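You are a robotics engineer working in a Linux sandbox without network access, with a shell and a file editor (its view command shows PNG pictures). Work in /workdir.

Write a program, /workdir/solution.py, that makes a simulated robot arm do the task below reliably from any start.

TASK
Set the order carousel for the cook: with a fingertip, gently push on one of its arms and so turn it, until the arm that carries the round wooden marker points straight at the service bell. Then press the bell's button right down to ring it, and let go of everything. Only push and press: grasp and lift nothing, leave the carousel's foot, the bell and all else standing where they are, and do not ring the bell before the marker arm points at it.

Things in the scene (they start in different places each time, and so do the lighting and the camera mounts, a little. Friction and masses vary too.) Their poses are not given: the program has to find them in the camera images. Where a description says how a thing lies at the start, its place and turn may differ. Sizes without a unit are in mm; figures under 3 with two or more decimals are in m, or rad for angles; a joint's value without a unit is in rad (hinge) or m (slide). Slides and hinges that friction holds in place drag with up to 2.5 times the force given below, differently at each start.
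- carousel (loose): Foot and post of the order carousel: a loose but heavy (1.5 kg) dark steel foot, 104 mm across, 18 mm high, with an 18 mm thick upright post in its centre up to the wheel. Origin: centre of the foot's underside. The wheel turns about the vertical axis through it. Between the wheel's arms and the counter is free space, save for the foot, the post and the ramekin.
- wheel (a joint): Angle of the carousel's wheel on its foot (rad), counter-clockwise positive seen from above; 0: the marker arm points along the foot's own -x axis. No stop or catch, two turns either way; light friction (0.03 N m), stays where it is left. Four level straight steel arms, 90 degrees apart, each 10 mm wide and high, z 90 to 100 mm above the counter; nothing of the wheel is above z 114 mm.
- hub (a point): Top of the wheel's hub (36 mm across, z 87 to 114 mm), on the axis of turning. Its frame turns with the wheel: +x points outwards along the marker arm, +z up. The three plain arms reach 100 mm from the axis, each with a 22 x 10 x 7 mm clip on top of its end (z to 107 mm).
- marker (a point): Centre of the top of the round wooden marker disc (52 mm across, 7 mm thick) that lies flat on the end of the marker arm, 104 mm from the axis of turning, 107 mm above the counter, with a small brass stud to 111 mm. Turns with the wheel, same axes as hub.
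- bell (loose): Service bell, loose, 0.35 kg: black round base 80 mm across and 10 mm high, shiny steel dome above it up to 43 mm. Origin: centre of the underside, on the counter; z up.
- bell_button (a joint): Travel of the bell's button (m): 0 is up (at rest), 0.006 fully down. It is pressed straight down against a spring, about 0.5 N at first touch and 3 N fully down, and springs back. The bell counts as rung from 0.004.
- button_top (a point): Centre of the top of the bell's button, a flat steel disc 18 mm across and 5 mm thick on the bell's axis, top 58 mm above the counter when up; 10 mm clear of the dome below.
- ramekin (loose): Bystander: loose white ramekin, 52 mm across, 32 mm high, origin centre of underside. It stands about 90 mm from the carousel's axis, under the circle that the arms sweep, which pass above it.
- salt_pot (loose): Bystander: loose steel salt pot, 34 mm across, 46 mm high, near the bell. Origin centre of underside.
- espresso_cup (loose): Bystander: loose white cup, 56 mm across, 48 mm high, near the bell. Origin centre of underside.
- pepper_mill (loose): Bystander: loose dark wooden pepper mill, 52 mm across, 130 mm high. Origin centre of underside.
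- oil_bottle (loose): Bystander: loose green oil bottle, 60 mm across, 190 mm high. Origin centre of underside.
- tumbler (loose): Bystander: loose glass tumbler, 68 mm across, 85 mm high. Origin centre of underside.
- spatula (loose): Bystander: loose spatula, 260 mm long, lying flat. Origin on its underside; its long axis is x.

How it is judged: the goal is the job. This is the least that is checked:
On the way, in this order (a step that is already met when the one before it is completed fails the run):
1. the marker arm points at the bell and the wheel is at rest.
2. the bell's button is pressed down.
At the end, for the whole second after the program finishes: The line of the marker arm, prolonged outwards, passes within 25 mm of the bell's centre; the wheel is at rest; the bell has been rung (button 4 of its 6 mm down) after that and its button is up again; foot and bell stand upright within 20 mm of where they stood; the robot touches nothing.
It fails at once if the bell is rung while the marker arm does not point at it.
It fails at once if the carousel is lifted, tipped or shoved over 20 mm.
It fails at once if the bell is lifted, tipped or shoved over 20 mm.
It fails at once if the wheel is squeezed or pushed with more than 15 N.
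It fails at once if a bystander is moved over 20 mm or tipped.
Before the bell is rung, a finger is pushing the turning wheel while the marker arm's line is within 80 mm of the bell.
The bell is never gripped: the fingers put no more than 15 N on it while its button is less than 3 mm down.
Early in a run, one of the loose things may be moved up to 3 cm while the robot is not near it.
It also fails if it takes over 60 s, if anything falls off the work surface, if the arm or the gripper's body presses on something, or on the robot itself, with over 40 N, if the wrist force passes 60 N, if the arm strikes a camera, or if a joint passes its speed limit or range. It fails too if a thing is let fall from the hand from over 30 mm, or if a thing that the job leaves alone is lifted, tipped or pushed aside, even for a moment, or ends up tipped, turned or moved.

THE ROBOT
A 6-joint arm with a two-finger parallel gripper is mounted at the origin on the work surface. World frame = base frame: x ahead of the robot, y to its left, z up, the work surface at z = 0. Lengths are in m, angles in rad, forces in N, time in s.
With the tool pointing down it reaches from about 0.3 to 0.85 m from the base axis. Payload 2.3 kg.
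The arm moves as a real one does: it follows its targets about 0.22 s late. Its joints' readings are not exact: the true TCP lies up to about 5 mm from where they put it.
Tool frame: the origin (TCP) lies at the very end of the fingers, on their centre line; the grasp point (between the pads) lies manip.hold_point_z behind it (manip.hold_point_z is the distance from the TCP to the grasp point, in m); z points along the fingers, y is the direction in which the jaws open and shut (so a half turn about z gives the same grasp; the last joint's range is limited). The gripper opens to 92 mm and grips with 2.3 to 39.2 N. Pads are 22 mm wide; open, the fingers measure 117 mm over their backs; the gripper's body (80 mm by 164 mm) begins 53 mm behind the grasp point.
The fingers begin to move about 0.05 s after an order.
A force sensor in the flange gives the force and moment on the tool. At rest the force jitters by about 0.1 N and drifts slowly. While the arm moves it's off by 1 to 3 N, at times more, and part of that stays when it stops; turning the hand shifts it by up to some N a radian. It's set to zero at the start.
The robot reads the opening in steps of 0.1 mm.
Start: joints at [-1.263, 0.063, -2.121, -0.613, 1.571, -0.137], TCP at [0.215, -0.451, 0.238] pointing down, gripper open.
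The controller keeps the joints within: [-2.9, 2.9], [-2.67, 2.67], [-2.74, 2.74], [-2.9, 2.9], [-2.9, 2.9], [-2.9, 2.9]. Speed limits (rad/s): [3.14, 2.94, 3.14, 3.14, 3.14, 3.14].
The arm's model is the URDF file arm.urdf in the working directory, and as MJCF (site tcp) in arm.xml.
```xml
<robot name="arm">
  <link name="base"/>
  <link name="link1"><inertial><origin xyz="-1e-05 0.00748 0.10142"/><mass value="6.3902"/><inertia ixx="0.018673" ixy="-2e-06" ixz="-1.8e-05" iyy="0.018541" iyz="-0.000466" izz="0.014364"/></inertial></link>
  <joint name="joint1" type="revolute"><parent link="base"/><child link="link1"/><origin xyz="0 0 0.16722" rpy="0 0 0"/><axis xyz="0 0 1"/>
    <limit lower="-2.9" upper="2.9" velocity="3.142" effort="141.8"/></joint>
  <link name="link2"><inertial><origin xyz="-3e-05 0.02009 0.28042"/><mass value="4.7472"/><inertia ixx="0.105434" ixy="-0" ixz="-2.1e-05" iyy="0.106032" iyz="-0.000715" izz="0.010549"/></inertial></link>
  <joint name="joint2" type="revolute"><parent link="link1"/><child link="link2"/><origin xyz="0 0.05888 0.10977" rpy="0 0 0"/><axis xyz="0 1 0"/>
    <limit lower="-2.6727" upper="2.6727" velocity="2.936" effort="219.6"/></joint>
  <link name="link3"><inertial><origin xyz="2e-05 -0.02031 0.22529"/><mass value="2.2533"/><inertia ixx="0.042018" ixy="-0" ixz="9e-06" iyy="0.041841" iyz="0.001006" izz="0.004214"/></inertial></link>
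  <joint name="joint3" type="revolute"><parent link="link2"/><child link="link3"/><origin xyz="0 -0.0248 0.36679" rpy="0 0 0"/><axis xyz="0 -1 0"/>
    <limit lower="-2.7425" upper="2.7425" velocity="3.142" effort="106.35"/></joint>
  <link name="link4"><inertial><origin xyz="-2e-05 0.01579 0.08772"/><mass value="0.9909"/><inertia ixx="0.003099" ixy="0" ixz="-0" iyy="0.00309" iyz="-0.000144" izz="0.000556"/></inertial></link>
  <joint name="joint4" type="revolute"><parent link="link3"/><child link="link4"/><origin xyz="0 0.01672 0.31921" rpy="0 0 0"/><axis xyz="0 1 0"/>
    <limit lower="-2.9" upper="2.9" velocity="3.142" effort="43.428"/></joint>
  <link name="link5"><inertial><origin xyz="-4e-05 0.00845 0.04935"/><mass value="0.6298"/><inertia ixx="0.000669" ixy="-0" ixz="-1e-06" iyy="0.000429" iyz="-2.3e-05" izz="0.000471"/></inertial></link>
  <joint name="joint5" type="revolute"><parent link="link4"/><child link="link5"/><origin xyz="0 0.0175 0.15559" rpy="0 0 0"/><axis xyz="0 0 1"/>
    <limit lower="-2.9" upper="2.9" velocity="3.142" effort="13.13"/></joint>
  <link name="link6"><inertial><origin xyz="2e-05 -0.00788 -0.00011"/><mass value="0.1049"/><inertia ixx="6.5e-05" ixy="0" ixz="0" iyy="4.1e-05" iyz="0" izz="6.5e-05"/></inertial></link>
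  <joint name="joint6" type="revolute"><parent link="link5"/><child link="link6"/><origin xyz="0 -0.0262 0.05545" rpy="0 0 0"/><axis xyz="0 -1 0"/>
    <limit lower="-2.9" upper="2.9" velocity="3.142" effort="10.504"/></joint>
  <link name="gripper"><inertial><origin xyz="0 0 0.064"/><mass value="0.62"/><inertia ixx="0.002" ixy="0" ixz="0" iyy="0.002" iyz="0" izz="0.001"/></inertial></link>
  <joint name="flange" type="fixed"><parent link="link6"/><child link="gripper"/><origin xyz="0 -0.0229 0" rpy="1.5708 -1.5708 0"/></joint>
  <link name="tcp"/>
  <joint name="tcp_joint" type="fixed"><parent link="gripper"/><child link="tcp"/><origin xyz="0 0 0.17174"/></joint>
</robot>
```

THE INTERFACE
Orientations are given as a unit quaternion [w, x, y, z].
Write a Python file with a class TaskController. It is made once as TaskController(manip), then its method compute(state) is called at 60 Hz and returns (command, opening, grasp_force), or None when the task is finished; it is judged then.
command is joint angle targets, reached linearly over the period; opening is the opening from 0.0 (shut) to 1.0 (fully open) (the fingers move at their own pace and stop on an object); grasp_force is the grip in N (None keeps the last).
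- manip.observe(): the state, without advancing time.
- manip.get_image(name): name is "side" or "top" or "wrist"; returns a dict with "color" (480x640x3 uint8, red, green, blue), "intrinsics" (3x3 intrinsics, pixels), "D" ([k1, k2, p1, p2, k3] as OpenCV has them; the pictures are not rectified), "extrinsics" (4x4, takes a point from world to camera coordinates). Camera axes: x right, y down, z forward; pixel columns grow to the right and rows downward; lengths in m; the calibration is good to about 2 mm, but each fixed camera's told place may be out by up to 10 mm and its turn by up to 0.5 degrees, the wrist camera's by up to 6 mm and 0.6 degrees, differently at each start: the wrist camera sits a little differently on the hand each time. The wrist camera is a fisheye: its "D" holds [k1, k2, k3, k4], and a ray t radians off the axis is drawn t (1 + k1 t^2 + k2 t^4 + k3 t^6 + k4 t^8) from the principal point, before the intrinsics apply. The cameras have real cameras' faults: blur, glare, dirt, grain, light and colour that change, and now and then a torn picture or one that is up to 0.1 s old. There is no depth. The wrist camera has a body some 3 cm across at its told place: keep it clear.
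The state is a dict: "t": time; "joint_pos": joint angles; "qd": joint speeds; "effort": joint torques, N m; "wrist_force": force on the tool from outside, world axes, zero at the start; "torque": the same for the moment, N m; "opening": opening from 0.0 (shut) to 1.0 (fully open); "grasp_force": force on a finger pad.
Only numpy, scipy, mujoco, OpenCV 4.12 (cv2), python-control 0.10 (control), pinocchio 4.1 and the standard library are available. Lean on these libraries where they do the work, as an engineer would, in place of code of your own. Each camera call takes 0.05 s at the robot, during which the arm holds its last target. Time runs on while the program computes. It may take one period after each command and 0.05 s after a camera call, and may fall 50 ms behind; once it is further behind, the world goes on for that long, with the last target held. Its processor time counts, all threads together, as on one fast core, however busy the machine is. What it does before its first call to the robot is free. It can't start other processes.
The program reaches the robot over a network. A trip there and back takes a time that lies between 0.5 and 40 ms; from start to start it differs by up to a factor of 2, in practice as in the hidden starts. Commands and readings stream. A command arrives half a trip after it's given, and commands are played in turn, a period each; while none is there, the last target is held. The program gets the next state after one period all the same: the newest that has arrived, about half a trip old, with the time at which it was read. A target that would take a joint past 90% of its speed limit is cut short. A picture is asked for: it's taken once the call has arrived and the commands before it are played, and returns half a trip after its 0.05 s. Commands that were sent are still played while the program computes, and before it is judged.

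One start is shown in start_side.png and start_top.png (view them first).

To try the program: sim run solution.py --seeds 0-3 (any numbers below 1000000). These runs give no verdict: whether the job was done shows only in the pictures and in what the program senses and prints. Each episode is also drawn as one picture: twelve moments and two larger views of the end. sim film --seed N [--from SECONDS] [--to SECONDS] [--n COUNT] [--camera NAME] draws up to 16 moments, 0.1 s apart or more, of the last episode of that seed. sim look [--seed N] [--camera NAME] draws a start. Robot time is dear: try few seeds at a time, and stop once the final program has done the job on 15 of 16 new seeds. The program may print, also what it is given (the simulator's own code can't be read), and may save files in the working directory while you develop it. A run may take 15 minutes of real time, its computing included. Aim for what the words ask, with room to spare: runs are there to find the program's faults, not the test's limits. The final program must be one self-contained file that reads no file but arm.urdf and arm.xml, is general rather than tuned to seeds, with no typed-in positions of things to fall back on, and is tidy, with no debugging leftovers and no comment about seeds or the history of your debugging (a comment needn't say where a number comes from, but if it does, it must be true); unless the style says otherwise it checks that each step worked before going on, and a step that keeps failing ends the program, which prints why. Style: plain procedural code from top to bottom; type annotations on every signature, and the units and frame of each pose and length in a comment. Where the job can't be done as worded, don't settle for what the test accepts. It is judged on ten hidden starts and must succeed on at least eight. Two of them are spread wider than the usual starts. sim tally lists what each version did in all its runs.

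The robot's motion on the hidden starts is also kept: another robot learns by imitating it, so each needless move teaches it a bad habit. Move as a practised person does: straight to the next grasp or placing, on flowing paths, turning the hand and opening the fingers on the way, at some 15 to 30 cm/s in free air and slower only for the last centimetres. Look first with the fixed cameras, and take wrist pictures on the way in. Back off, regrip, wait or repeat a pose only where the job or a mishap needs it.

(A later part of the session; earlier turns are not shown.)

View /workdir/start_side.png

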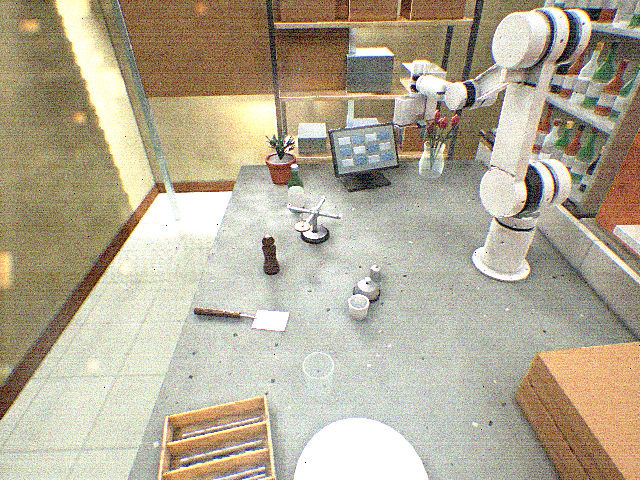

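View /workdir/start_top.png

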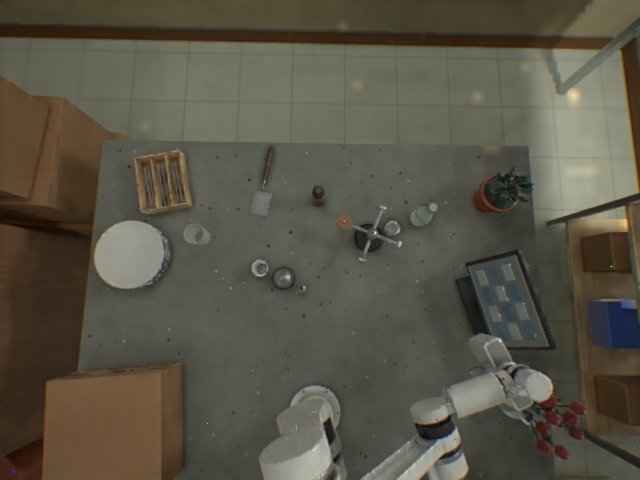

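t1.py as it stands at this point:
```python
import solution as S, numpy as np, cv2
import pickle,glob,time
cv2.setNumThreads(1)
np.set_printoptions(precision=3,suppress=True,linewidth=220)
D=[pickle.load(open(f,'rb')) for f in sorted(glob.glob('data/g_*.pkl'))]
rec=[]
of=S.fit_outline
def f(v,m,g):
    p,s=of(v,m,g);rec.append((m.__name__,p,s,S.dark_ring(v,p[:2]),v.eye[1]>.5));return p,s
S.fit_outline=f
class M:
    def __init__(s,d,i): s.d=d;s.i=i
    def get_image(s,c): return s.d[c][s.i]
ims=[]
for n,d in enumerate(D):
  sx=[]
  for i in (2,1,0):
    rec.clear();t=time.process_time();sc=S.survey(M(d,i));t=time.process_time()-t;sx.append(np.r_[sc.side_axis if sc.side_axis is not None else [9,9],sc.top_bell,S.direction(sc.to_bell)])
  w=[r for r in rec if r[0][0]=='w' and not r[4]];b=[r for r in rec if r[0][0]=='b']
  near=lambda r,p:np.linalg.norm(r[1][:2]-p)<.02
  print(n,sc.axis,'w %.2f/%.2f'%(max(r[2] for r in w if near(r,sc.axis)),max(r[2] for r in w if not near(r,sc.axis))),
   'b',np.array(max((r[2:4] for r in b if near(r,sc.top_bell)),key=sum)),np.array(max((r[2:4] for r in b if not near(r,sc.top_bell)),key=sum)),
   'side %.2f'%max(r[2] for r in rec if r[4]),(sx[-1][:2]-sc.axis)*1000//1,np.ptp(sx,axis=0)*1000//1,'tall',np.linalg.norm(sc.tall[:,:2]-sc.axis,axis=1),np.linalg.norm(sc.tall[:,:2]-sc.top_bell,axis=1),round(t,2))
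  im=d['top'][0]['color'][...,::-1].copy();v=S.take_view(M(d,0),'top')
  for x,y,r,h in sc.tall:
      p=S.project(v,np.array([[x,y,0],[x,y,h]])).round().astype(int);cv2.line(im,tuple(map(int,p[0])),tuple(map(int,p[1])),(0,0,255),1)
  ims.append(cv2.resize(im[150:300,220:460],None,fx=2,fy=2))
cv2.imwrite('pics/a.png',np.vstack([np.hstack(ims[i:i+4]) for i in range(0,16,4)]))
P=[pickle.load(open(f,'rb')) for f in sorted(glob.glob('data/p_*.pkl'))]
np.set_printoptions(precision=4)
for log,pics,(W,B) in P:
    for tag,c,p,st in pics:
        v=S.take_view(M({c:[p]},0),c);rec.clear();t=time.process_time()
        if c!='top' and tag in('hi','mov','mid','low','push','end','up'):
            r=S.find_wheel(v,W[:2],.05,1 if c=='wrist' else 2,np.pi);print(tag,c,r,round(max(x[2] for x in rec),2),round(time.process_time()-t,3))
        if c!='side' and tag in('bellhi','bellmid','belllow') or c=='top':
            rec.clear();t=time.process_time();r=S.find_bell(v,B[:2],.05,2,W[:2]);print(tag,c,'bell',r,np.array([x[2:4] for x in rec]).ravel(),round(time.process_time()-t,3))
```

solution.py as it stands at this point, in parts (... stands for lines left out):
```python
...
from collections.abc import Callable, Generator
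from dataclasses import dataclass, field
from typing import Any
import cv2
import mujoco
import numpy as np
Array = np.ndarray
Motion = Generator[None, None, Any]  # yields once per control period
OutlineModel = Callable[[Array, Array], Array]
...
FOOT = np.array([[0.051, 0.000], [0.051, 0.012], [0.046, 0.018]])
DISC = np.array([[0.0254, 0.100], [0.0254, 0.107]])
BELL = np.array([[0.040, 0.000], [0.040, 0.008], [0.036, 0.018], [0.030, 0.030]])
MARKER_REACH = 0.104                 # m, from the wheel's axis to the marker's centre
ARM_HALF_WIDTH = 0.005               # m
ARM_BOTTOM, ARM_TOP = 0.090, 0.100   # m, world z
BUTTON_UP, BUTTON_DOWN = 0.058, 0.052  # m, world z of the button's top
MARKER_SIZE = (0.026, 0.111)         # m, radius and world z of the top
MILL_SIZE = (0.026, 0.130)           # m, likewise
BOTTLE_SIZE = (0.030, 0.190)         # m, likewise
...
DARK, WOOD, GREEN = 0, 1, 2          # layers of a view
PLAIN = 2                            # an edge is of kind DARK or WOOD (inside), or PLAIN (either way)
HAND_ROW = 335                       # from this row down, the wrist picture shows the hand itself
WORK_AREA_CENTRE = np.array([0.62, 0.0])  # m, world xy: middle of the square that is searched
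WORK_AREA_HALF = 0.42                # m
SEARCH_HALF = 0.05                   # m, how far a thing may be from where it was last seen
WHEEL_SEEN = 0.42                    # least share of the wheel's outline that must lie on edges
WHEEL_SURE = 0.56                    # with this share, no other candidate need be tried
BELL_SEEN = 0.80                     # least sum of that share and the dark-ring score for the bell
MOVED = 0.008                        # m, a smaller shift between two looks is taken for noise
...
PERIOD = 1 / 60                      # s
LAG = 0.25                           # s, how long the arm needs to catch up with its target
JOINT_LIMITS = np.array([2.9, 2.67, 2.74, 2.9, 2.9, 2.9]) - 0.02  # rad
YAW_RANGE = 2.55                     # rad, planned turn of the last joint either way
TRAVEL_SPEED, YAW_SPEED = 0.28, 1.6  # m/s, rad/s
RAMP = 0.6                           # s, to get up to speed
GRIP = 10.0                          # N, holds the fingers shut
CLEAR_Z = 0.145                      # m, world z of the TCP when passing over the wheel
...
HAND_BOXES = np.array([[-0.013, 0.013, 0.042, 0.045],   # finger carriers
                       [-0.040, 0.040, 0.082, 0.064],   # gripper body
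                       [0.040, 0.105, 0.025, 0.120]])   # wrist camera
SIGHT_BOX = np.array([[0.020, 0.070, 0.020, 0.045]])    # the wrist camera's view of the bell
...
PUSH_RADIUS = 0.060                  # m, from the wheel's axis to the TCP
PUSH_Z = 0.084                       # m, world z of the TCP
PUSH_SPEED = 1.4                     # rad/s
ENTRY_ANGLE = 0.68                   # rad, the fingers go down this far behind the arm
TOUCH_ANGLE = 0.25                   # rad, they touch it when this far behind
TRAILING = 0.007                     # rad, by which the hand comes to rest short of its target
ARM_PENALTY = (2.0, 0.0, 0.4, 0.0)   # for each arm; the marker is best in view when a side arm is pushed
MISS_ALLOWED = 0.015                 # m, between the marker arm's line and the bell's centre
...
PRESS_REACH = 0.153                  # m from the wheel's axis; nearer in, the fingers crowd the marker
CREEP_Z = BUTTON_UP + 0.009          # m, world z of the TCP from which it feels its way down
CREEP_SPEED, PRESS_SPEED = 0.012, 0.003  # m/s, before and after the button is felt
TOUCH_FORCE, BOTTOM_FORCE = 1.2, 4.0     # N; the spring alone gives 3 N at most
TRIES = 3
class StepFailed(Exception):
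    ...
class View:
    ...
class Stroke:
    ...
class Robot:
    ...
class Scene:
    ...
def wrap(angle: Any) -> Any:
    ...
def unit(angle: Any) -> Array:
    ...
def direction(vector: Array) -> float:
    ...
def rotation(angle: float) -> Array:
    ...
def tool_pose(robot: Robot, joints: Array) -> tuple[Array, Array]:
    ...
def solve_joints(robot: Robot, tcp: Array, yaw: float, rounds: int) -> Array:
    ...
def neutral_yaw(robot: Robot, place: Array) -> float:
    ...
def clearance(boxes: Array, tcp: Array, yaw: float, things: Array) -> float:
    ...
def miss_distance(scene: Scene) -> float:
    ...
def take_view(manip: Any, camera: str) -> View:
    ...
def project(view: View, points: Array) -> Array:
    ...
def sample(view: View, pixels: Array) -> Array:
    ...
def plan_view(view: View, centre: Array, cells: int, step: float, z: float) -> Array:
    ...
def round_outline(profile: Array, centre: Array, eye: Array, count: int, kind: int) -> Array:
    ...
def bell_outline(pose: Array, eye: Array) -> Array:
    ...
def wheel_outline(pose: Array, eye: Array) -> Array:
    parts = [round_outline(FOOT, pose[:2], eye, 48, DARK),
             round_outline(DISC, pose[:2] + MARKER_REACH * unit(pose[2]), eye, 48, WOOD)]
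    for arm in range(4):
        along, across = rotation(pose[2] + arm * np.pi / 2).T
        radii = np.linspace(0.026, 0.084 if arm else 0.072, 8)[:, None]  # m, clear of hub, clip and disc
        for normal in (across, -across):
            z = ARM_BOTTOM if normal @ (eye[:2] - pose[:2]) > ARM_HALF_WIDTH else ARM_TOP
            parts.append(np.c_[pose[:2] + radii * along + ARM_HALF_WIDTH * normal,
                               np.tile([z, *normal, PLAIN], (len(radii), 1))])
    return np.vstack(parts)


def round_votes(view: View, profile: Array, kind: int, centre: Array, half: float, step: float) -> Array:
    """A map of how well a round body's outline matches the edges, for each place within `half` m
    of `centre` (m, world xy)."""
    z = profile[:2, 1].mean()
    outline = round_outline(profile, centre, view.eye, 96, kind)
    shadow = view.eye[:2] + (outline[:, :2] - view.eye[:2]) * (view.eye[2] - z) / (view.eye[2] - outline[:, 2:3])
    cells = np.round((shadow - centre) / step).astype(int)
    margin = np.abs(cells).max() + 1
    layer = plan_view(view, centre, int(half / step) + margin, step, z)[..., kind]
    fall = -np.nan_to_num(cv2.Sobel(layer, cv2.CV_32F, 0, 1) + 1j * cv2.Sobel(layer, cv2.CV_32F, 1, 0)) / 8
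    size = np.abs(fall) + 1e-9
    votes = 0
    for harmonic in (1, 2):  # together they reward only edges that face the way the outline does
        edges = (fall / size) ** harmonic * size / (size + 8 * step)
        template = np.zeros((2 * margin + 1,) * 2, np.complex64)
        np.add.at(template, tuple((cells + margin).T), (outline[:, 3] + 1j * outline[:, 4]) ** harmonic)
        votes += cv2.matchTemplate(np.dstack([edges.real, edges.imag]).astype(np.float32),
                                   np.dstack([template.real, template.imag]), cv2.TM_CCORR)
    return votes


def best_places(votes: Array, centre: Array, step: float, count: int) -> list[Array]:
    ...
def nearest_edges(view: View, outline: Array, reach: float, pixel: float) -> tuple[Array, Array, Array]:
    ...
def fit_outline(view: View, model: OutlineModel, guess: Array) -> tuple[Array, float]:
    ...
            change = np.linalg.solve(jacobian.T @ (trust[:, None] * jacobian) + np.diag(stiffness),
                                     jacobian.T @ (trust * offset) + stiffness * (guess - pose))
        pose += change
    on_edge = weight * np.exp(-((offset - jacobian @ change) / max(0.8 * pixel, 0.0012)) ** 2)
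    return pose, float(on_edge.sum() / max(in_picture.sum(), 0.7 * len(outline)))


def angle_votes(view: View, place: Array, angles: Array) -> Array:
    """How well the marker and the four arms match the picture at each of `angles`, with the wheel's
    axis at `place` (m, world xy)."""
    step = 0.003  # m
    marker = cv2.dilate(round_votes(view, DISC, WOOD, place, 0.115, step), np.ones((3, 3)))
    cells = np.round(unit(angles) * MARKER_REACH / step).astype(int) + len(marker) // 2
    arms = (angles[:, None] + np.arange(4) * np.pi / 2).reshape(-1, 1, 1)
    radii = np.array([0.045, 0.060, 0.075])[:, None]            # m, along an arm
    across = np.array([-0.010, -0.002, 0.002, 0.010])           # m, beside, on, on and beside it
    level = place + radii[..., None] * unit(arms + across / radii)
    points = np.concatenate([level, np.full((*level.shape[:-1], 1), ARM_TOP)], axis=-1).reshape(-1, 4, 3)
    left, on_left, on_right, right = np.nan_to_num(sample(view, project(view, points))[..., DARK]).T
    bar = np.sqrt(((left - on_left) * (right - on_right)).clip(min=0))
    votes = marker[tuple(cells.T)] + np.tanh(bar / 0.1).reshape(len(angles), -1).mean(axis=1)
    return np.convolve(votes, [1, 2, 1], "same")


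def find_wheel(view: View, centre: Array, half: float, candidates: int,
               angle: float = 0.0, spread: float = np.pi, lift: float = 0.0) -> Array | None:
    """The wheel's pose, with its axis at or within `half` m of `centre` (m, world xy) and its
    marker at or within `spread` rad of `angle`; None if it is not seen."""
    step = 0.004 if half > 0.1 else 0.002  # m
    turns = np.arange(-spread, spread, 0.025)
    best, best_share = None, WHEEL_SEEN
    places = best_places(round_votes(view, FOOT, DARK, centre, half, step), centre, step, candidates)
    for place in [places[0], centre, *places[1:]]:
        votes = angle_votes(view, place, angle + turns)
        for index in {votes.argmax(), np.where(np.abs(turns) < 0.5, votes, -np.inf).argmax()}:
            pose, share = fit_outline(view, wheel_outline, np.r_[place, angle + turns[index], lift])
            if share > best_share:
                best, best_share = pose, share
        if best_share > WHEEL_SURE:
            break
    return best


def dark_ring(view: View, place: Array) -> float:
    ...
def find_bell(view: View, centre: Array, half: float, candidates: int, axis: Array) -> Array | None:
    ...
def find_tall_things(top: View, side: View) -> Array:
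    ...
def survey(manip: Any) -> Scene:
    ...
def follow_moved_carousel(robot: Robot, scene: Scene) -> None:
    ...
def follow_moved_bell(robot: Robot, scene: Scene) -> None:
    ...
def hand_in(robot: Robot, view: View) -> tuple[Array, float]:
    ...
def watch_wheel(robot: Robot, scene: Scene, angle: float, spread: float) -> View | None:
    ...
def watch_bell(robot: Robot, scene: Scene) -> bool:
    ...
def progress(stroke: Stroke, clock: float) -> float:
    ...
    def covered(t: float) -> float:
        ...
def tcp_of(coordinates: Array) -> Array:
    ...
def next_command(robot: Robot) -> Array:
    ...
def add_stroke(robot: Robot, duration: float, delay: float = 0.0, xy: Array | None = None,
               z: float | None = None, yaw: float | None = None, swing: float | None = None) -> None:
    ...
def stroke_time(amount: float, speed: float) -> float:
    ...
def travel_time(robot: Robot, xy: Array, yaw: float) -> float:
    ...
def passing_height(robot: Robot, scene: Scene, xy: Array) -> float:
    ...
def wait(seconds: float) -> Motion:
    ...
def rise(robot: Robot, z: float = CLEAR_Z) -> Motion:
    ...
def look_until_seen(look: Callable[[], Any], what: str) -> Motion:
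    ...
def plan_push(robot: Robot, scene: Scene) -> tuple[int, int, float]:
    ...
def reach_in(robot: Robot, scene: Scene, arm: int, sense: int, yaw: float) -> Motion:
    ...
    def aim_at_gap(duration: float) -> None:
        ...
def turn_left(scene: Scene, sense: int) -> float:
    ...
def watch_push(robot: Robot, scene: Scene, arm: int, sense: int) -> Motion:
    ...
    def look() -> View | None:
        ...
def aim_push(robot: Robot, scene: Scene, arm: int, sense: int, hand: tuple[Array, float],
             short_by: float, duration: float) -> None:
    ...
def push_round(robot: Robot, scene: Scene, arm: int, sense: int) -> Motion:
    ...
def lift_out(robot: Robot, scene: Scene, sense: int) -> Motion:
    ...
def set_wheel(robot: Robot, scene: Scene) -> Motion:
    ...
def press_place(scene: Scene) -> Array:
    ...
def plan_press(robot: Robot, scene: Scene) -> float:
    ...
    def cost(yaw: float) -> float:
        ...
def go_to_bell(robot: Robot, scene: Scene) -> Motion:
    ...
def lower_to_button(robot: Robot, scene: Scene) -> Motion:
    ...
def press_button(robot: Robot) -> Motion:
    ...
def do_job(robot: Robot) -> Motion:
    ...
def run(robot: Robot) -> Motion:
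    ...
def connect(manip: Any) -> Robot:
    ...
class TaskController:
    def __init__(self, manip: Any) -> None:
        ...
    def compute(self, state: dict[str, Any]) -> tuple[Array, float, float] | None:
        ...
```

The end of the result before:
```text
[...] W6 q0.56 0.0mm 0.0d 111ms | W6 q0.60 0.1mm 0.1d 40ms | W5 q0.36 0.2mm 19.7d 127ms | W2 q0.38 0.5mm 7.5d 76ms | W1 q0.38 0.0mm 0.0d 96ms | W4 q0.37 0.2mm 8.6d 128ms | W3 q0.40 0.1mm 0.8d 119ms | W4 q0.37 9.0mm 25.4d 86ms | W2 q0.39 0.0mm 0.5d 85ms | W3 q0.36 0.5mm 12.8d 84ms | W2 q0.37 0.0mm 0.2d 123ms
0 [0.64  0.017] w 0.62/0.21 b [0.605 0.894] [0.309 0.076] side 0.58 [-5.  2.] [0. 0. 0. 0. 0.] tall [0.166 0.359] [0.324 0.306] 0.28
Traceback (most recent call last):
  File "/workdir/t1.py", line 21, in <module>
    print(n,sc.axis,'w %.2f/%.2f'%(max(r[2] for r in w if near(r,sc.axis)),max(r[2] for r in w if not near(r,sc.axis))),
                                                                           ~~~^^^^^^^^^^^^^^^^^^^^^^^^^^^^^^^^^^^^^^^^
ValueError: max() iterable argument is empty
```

```bash
cd /workdir; cat > t5.py <<'E'
import solution as S, numpy as np, cv2, pickle,glob
np.set_printoptions(precision=4,suppress=True,linewidth=220)
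L,P=pickle.load(open('data/r_1799222249351334359.pkl','rb'))
class M:
    def __init__(s,p): s.p=p
    def get_image(s,c): return s.p
of=S.fit_outline;rec=[]
def f(v,m,g): r=of(v,m,g);rec.append((g,)+r);return r
S.fit_outline=f;ims=[]
for t,c,p in P:
    if c=='wrist' and 6<t<7.3:
        v=S.take_view(M(p),c);a=v.extrinsics[0];rec.clear();S.find_wheel(v,np.array([.675,.154]),.05,3,np.arctan2(a[0],-a[1])+np.pi+.25,.45);print(t)
        for r in rec: print(*r)
        r=max(rec,key=lambda r:r[2])
        im=p['color'][...,::-1].copy()
        for pose,col in((r[0],(255,0,0)),(r[1],(0,0,255))):
            o=S.wheel_outline(pose,v.eye)
            for q in S.project(v,o[:,:3]+[0,0,pose[3]]): cv2.circle(im,tuple(map(int,q.round())),1,col,-1)
        ims.append(im)
cv2.imwrite('pics/a.png',np.vstack([np.hstack(ims[:2]),np.hstack(ims[2:4])]))
E
python t5.py
```

View /workdir/pics/a.png

```text
6.725
[0.663  0.158  3.4998 0.    ] [0.6649 0.157  3.491  0.0015] 0.35007577520833855
[0.675  0.154  3.1248 0.    ] [ 0.6668  0.1538  3.1486 -0.0056] 0.38269794703511417
[0.665  0.15   3.7748 0.    ] [0.6668 0.1492 3.7734 0.0041] 0.3907233347832848
[0.657  0.152  3.5748 0.    ] [ 0.6592  0.1513  3.5648 -0.0034] 0.284856039162088
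6.8917
[0.661  0.156  3.7348 0.    ] [0.6627 0.1563 3.7161 0.0074] 0.37591131146062634
[0.675  0.154  3.3348 0.    ] [ 0.6696  0.1533  3.3613 -0.004 ] 0.32520385590320183
[0.667  0.148  3.9848 0.    ] [0.6673 0.1481 3.9645 0.0039] 0.3525630866358076
[0.663  0.164  3.8848 0.    ] [ 0.6606  0.1612  3.8775 -0.0148] 0.30264887521695283
7.05
[0.661  0.154  4.1205 0.    ] [ 0.6622  0.1515  4.1402 -0.0041] 0.31567229477261294
[0.675  0.154  3.4955 0.    ] [0.6763 0.1569 3.5397 0.0024] 0.34058868471892856
[0.667  0.146  4.1205 0.    ] [0.6676 0.1471 4.0985 0.0049] 0.40409473575875166
[0.669  0.156  3.5455 0.    ] [ 0.666   0.1541  3.5461 -0.0039] 0.335497841085773
7.2083
[0.661  0.152  4.1112 0.    ] [0.6609 0.1518 4.0928 0.0021] 0.30863698025671293
[0.675  0.154  3.6112 0.    ] [ 0.6707  0.1541  3.6053 -0.0094] 0.3090924480779449
[0.667  0.146  4.0112 0.    ] [0.6677 0.1466 3.9599 0.0039] 0.4531476745376008
[0.667  0.158  3.7112 0.    ] [ 0.6658  0.1541  3.6907 -0.0002] 0.3643252250369678
```

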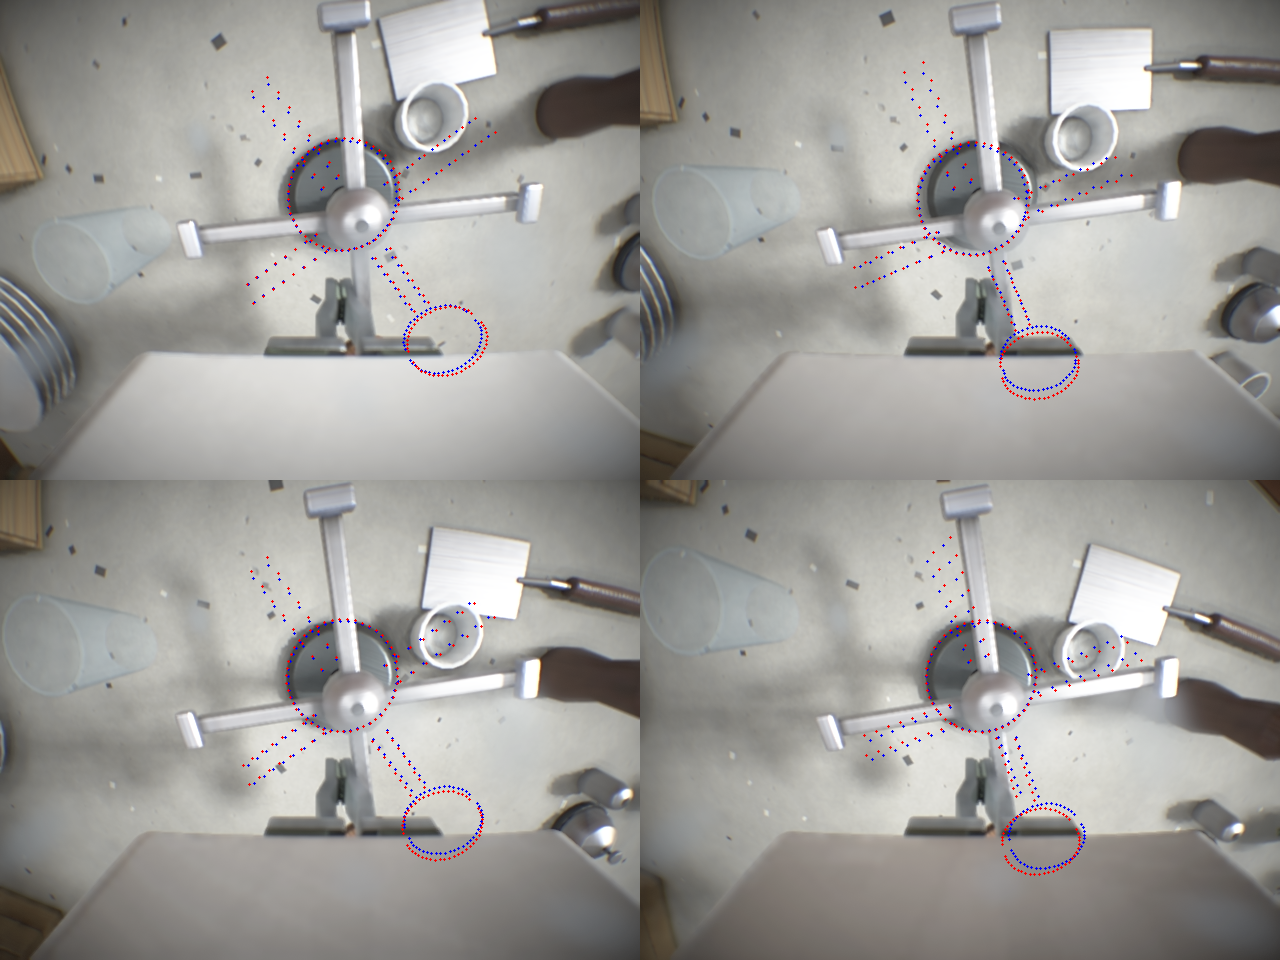

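```bash
cd /workdir; python - <<'E'
s=open('solution.py').read()
def R(a,b,n=1):
    global s
    assert s.count(a)==n,(a,s.count(a))
    s=s.replace(a,b)
a=s.index("def angle_votes(");b=s.index("def find_wheel")
s=s[:a]+'''def marker_votes(view: View, place: Array, angles: Array) -> Array:
    """How well the marker matches the picture at each of `angles` round `place` (m, world xy)."""
    step = 0.003  # m
    votes = cv2.dilate(round_votes(view, DISC, WOOD, place, 0.115, step), np.ones((3, 3)))
    cells = np.round(unit(angles) * MARKER_REACH / step).astype(int) + len(votes) // 2
    return votes[tuple(cells.T)]


def arm_votes(view: View, place: Array, angles: Array) -> Array:
    """How well the four arms' sides match the picture at each of `angles` round `place` (m, world xy)."""
    step, cells = 0.001, 90  # m, and cells to each side
    spoke = np.indices((2 * cells + 1,) * 2) - cells
    edges = edge_field(plan_view(view, place, cells, step, ARM_TOP)[..., DARK])
    edges *= np.exp(-1j * np.arctan2(spoke[1], spoke[0]))
    along_spokes = np.tanh((np.abs(edges.imag) - 2 * np.abs(edges.real)).clip(min=0) / (25 * step))
    along_spokes = cv2.GaussianBlur(along_spokes, (0, 0), 1.5)
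    radii = np.linspace(0.035, 0.085, 11)[:, None]  # m
    sides = np.array([-1, 1]) * ARM_HALF_WIDTH / radii
    arms = (angles[:, None] + np.arange(4) * np.pi / 2)[..., None, None]
    index = np.round(radii[..., None] * unit(arms + sides) / step).astype(int) + cells
    return along_spokes[index[..., 0], index[..., 1]].mean(axis=(1, 2, 3))


'''+s[b:]
R("        votes = angle_votes(view, place, angle + turns)\n","        votes = marker_votes(view, place, angle + turns) + 2 * arm_votes(view, place, angle + turns)\n")
R('''def round_votes(''','''def edge_field(layer: Array) -> Array:
    """How fast a layer of a plan view falls from cell to cell, as complex numbers x + iy."""
    return -np.nan_to_num(cv2.Sobel(layer, cv2.CV_32F, 0, 1) + 1j * cv2.Sobel(layer, cv2.CV_32F, 1, 0)) / 8


def round_votes(''')
R('''    layer = plan_view(view, centre, int(half / step) + margin, step, z)[..., kind]
    fall = -np.nan_to_num(cv2.Sobel(layer, cv2.CV_32F, 0, 1) + 1j * cv2.Sobel(layer, cv2.CV_32F, 1, 0)) / 8
    size = np.abs(fall) + 1e-9
''','''    fall = edge_field(plan_view(view, centre, int(half / step) + margin, step, z)[..., kind])
    size = np.abs(fall) + 1e-9
    faint = (25 if kind == DARK else 8) * step  # soft shadows must count for less than a dark rim
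''')
R("(size + 8 * step)","(size + faint)")
R("parts = [round_outline(FOOT, pose[:2], eye, 48, DARK),","parts = [round_outline(FOOT, pose[:2], eye, 36, DARK),")
R("0.072, 8)","0.072, 10)")
open('solution.py','w').write(s)
E
python t5.py; sed -i 's/max(r\[2\] for r in w if not near(r,sc.axis))/max([0]+[r[2] for r in w if not near(r,sc.axis)])/' t1.py; python t3.py | tr '|' '\n' | awk '{print $1,$2,$3,$4,$5}' | sort -k2 | head -30; python t1.py | cut -c1-150
```

```text
6.725
[0.665  0.158  3.2498 0.    ] [ 0.6634  0.1587  3.2133 -0.0034] 0.5066737032193258
[0.675  0.154  3.1748 0.    ] [ 0.6668  0.1536  3.1493 -0.006 ] 0.41058712304891354
[0.667  0.148  3.0248 0.    ] [0.667  0.1493 3.0642 0.0043] 0.4643673489331673
[0.659  0.152  3.6248 0.    ] [ 0.6597  0.1511  3.5932 -0.0053] 0.2866732302883565
6.8917
[0.663  0.156  3.7098 0.    ] [0.6639 0.1556 3.6658 0.0015] 0.31818299159854996
[0.675  0.154  3.3848 0.    ] [ 0.6729  0.1496  3.4484 -0.0074] 0.4363323243262971
[0.667  0.148  3.9848 0.    ] [0.6675 0.1481 3.9337 0.0036] 0.35892050784498186
[0.689  0.204  3.4098 0.    ] [ 0.6884  0.2039  3.3881 -0.0048] 0.24593539626927224
7.05
[0.663  0.154  4.1455 0.    ] [ 0.6642  0.1547  4.1278 -0.    ] 0.2867580020566693
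[0.675  0.154  3.4705 0.    ] [0.6741 0.1563 3.5089 0.0034] 0.3428513970030834
[0.667  0.146  4.0955 0.    ] [0.6683 0.1468 4.1018 0.0057] 0.383905805866473
[0.661  0.162  4.0955 0.    ] [ 0.6592  0.1602  4.0576 -0.0101] 0.318280477992734
7.2083
[0.667  0.146  4.2362 0.    ] [0.6676 0.1466 4.2135 0.0043] 0.37338977394704204
[0.675  0.154  3.6112 0.    ] [ 0.6714  0.1544  3.6043 -0.0106] 0.3410934900398878
[0.665  0.154  3.6612 0.    ] [ 0.6661  0.1528  3.6865 -0.0018] 0.4193826904124078
[0.673  0.152  3.6612 0.    ] [ 0.6681  0.1514  3.6956 -0.0066] 0.3206983513069692
W4 q0.31 8.2mm 0.7d 139ms
W2 q0.32 0.3mm 21.5d 125ms
W3 q0.34 0.3mm 0.5d 145ms
W3 q0.35 0.1mm 0.1d 97ms
W5 q0.35 9.4mm 8.7d 137ms
W0 q0.38 -1.0mm -1.0d 157ms
W2 q0.40 0.1mm 0.0d 163ms
W3 q0.40 0.4mm 0.9d 164ms
W5 q0.41 0.3mm 0.2d 122ms
B6 q0.42 0.1mm 0.0d 45ms
B6 q0.50 0.0mm 0.0d 45ms
W6 q0.55 0.0mm 0.0d 135ms
W6 q0.56 2.4mm 0.1d 77ms
W6 q0.58 1.6mm 0.0d 47ms
W6 q0.59 0.1mm 0.0d 46ms
W6 q0.60 0.0mm 0.0d 41ms
W6 q0.60 0.1mm 0.1d 48ms
W6 q0.61 0.1mm 0.0d 41ms
W6 q0.62 0.0mm 0.0d 53ms
W6 q0.63 0.0mm 0.0d 43ms
B6 q0.63 0.1mm 0.0d 28ms
W6 q0.63 0.1mm 0.0d 48ms
W6 q0.63 0.1mm 0.1d 47ms
W6 q0.63 0.2mm 0.1d 42ms
B6 q0.64 0.0mm 0.0d 31ms
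W6 q0.64 0.0mm 0.0d 41ms
W6 q0.64 0.0mm 0.0d 42ms
W6 q0.64 0.0mm 0.0d 45ms
W6 q0.64 0.0mm 0.0d 49ms
W6 q0.64 0.0mm 0.0d 50ms
0 [0.64  0.016] w 0.64/0.26 b [0.605 0.894] [0.309 0.076] side 0.59 [-5.  2.] [0. 0. 0. 0. 0.] tall [0.166 0.359] [0.324 0.306] 0.38
1 [ 0.578 -0.2  ] w 0.68/0.00 b [0.626 0.938] [0.352 0.084] side 0.56 [-2.  0.] [0. 0. 0. 0. 0.] tall [0.207 0.197] [0.373 0.541] 0.26
2 [0.545 0.213] w 0.72/0.00 b [0.814 0.899] [0.303 0.088] side 0.70 [3. 2.] [0. 0. 0. 0. 0.] tall [0.263 0.565] [0.224 0.334] 0.26
3 [0.626 0.208] w 0.75/0.00 b [0.567 0.785] [0.465 0.   ] side 0.62 [0. 2.] [0. 0. 0. 1. 3.] tall [0.333 0.548] [0.095 0.256] 0.22
4 [ 0.544 -0.207] w 0.68/0.00 b [0.555 0.937] [0.342 0.044] side 0.50 [ 1. -8.] [0. 0. 0. 0. 1.] tall [0.302 0.175] [0.342 0.558] 0.3
5 [0.604 0.032] w 0.73/0.00 b [0.563 0.946] [0.349 0.012] side 0.55 [1. 1.] [0. 0. 0. 0. 5.] tall [0.211 0.401] [0.378 0.36 ] 0.3
6 [ 0.577 -0.168] w 0.54/0.26 b [0.683 0.802] [0.299 0.113] side 0.51 [2. 0.] [0. 0. 0. 0. 0.] tall [0.192 0.218] [0.419 0.633] 0.59
7 [ 0.532 -0.234] w 0.73/0.00 b [0.704 0.828] [0.258 0.062] side 0.65 [2. 2.] [0. 0. 0. 0. 0.] tall [0.32  0.184] [0.29  0.479] 0.28
8 [0.586 0.098] w 0.77/0.00 b [0.516 0.945] [0.281 0.123] side 0.69 [-4. -5.] [0. 0. 0. 0. 0.] tall [0.197 0.464] [0.309 0.283] 0.22
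9 [ 0.62  -0.152] w 0.67/0.00 b [0.42  0.815] [0.323 0.044] side 0.56 [-4.  9.] [0. 0. 1. 6. 3.] tall [0.16  0.207] [0.336 0.581] 0.29
10 [0.546 0.03 ] w 0.74/0.00 b [0.502 0.839] [0.311 0.076] side 0.52 [10. -2.] [0. 0. 0. 0. 0.] tall [0.222 0.355] [0.374 0.227] 0.38
11 [0.642 0.217] w 0.73/0.32 b [0.804 0.957] [0.295 0.056] side 0.69 [-1.  6.] [0. 0. 0. 0. 0.] tall [0.247 0.601] [0.317 0.371] 0.35
12 [ 0.625 -0.049] w 0.61/0.00 b [0.678 0.956] [0.34  0.088] side 0.43 [ 1. -5.] [2. 0. 0. 0. 0.] tall [0.158 0.303] [0.268 0.458] 0.34
13 [ 0.526 -0.194] w 0.70/0.00 b [0.719 0.964] [0.271 0.271] side 0.64 [-6. -6.] [0. 0. 0. 0. 0.] tall [0.285 0.223] [0.233 0.484] 0.28
14 [0.503 0.185] w 0.77/0.00 b [0.619 0.973] [0.335 0.056] side 0.66 [-3. -1.] [0. 0. 0. 0. 0.] tall [0.412 0.532] [0.363 0.335] 0.27
15 [ 0.597 -0.152] w 0.66/0.00 b [0.686 0.971] [0.381 0.044] side 0.52 [ 4. -6.] [0. 0. 0. 0. 0.] tall [0.196 0.241] [0.296 0.466] 0.33
start top bell [ 0.6714 -0.0809] [0.5638 0.7848 0.5693 0.7858] 0.023
hi wrist [0.6193 0.2094 2.6697 0.002 ] 0.64 0.042
hi top bell [ 0.6708 -0.0823] [0.6097 0.7859 0.6087 0.7846] 0.028
hi side [ 0.6263  0.2105  2.6825 -0.0042] 0.63 0.038
mov wrist [0.6194 0.2092 2.6691 0.0016] 0.67 0.042
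mid wrist [0.6195 0.2088 2.6662 0.0024] 0.7 0.041
low wrist [0.6195 0.2094 2.6746 0.0021] 0.69 0.041
low side [ 0.6261  0.2104  2.6775 -0.0042] 0.56 0.127
push wrist [0.6141 0.2114 3.0352 0.0021] 0.64 0.043
push wrist [0.6084 0.2064 4.3924 0.0015] 0.65 0.059
end wrist [0.6087 0.2041 4.9168 0.0037] 0.68 0.065
end top bell [ 0.6709 -0.0818] [0.5354 0.7853 0.5324 0.7759] 0.023
end side [ 0.6266  0.2119  4.9403 -0.0024] 0.61 0.064
up wrist [0.6088 0.2052 4.9307 0.0033] 0.73 0.062
bellhi wrist bell [ 0.6587 -0.0727] [0.666  0.732  0.6686 0.732 ] 0.023
bellhi top bell None [0.3325 0.2473 0.255  0.1118] 0.023
bellmid wrist bell [ 0.6588 -0.0722] [0.6144 0.7111 0.609  0.7111] 0.031
belllow wrist bell [ 0.659  -0.0723] [0.607  0.5846 0.6055 0.5839] 0.028
start top bell [ 0.4716 -0.1158] [0.6071 0.8913 0.6058 0.8917] 0.024
hi wrist [0.6337 0.0193 1.7143 0.0028] 0.48 0.106
hi top bell [ 0.4718 -0.1165] [0.5317 0.9291 0.5334 0.9253] 0.023
hi side [ 0.635   0.0192  1.7085 -0.0034] 0.59 0.052
mov wrist [0.6334 0.0185 1.711  0.0041] 0.56 0.054
mid wrist [0.6335 0.0185 1.7113 0.004 ] 0.59 0.047
low wrist [0.6329 0.0177 1.7098 0.0058] 0.65 0.056
low side None 0.41 0.156
push wrist [0.6337 0.013  2.3134 0.0039] 0.56 0.059
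push wrist [0.6393 0.0113 3.5386 0.0039] 0.57 0.044
end wrist [0.641  0.0125 3.872  0.0039] 0.62 0.073
end top bell None [0.22   0.3643 0.2199 0.3978] 0.034
end side [ 0.635   0.0186  3.8861 -0.0043] 0.63 0.07
up wrist [0.6396 0.0114 3.8694 0.0048] 0.5 0.128
bellhi wrist bell [ 0.4617 -0.1215] [0.637  0.6667 0.6311 0.6672] 0.033
bellhi top bell None [0.3685 0.1065 0.3333 0.2538] 0.03
bellmid wrist bell [ 0.462 -0.122] [0.5975 0.656  0.5916 0.6557] 0.028
belllow wrist bell [ 0.4623 -0.1225] [0.5656 0.594  0.5712 0.5932] 0.025
start top bell [0.5624 0.2346] [0.5435 0.9303 0.5437 0.9281] 0.028
hi wrist [ 0.5462 -0.208   0.8716  0.0021] 0.68 0.051
hi top bell [0.5632 0.2351] [0.5995 0.922  0.6031 0.9217] 0.023
hi side [ 0.5455 -0.215   0.8634 -0.0018] 0.46 0.131
mov wrist [ 0.5464 -0.2083  0.8717  0.0015] 0.74 0.04
mid wrist [ 0.5465 -0.2083  0.8719  0.0025] 0.77 0.051
low wrist [ 0.5465 -0.2086  0.8703  0.0036] 0.8 0.051
low side [ 0.5448 -0.2146  0.8777 -0.0019] 0.47 0.132
push wrist [ 0.5451 -0.2109  0.8731  0.0041] 0.81 0.048
push wrist [ 0.5452 -0.2141  1.101   0.0035] 0.74 0.054
end wrist [ 0.5455 -0.215   1.3076  0.0037] 0.75 0.052
end top bell [0.5631 0.235 ] [0.5816 0.9222 0.581  0.9221] 0.022
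end side [ 0.5464 -0.2146  1.3079 -0.0025] 0.58 0.047
up wrist [ 0.5451 -0.2139  1.3106  0.0032] 0.75 0.043
bellhi wrist bell [0.566  0.2172] [0.5641 0.7127 0.3251 0.5896] 0.023
bellhi top bell [0.5628 0.2347] [0.5814 0.7285 0.3887 0.0264] 0.025
bellmid wrist bell [0.5661 0.2171] [0.5452 0.6456 0.2536 0.2719] 0.025
belllow wrist bell [0.5662 0.2174] [0.5343 0.6003 0.3303 0.5778] 0.023
```

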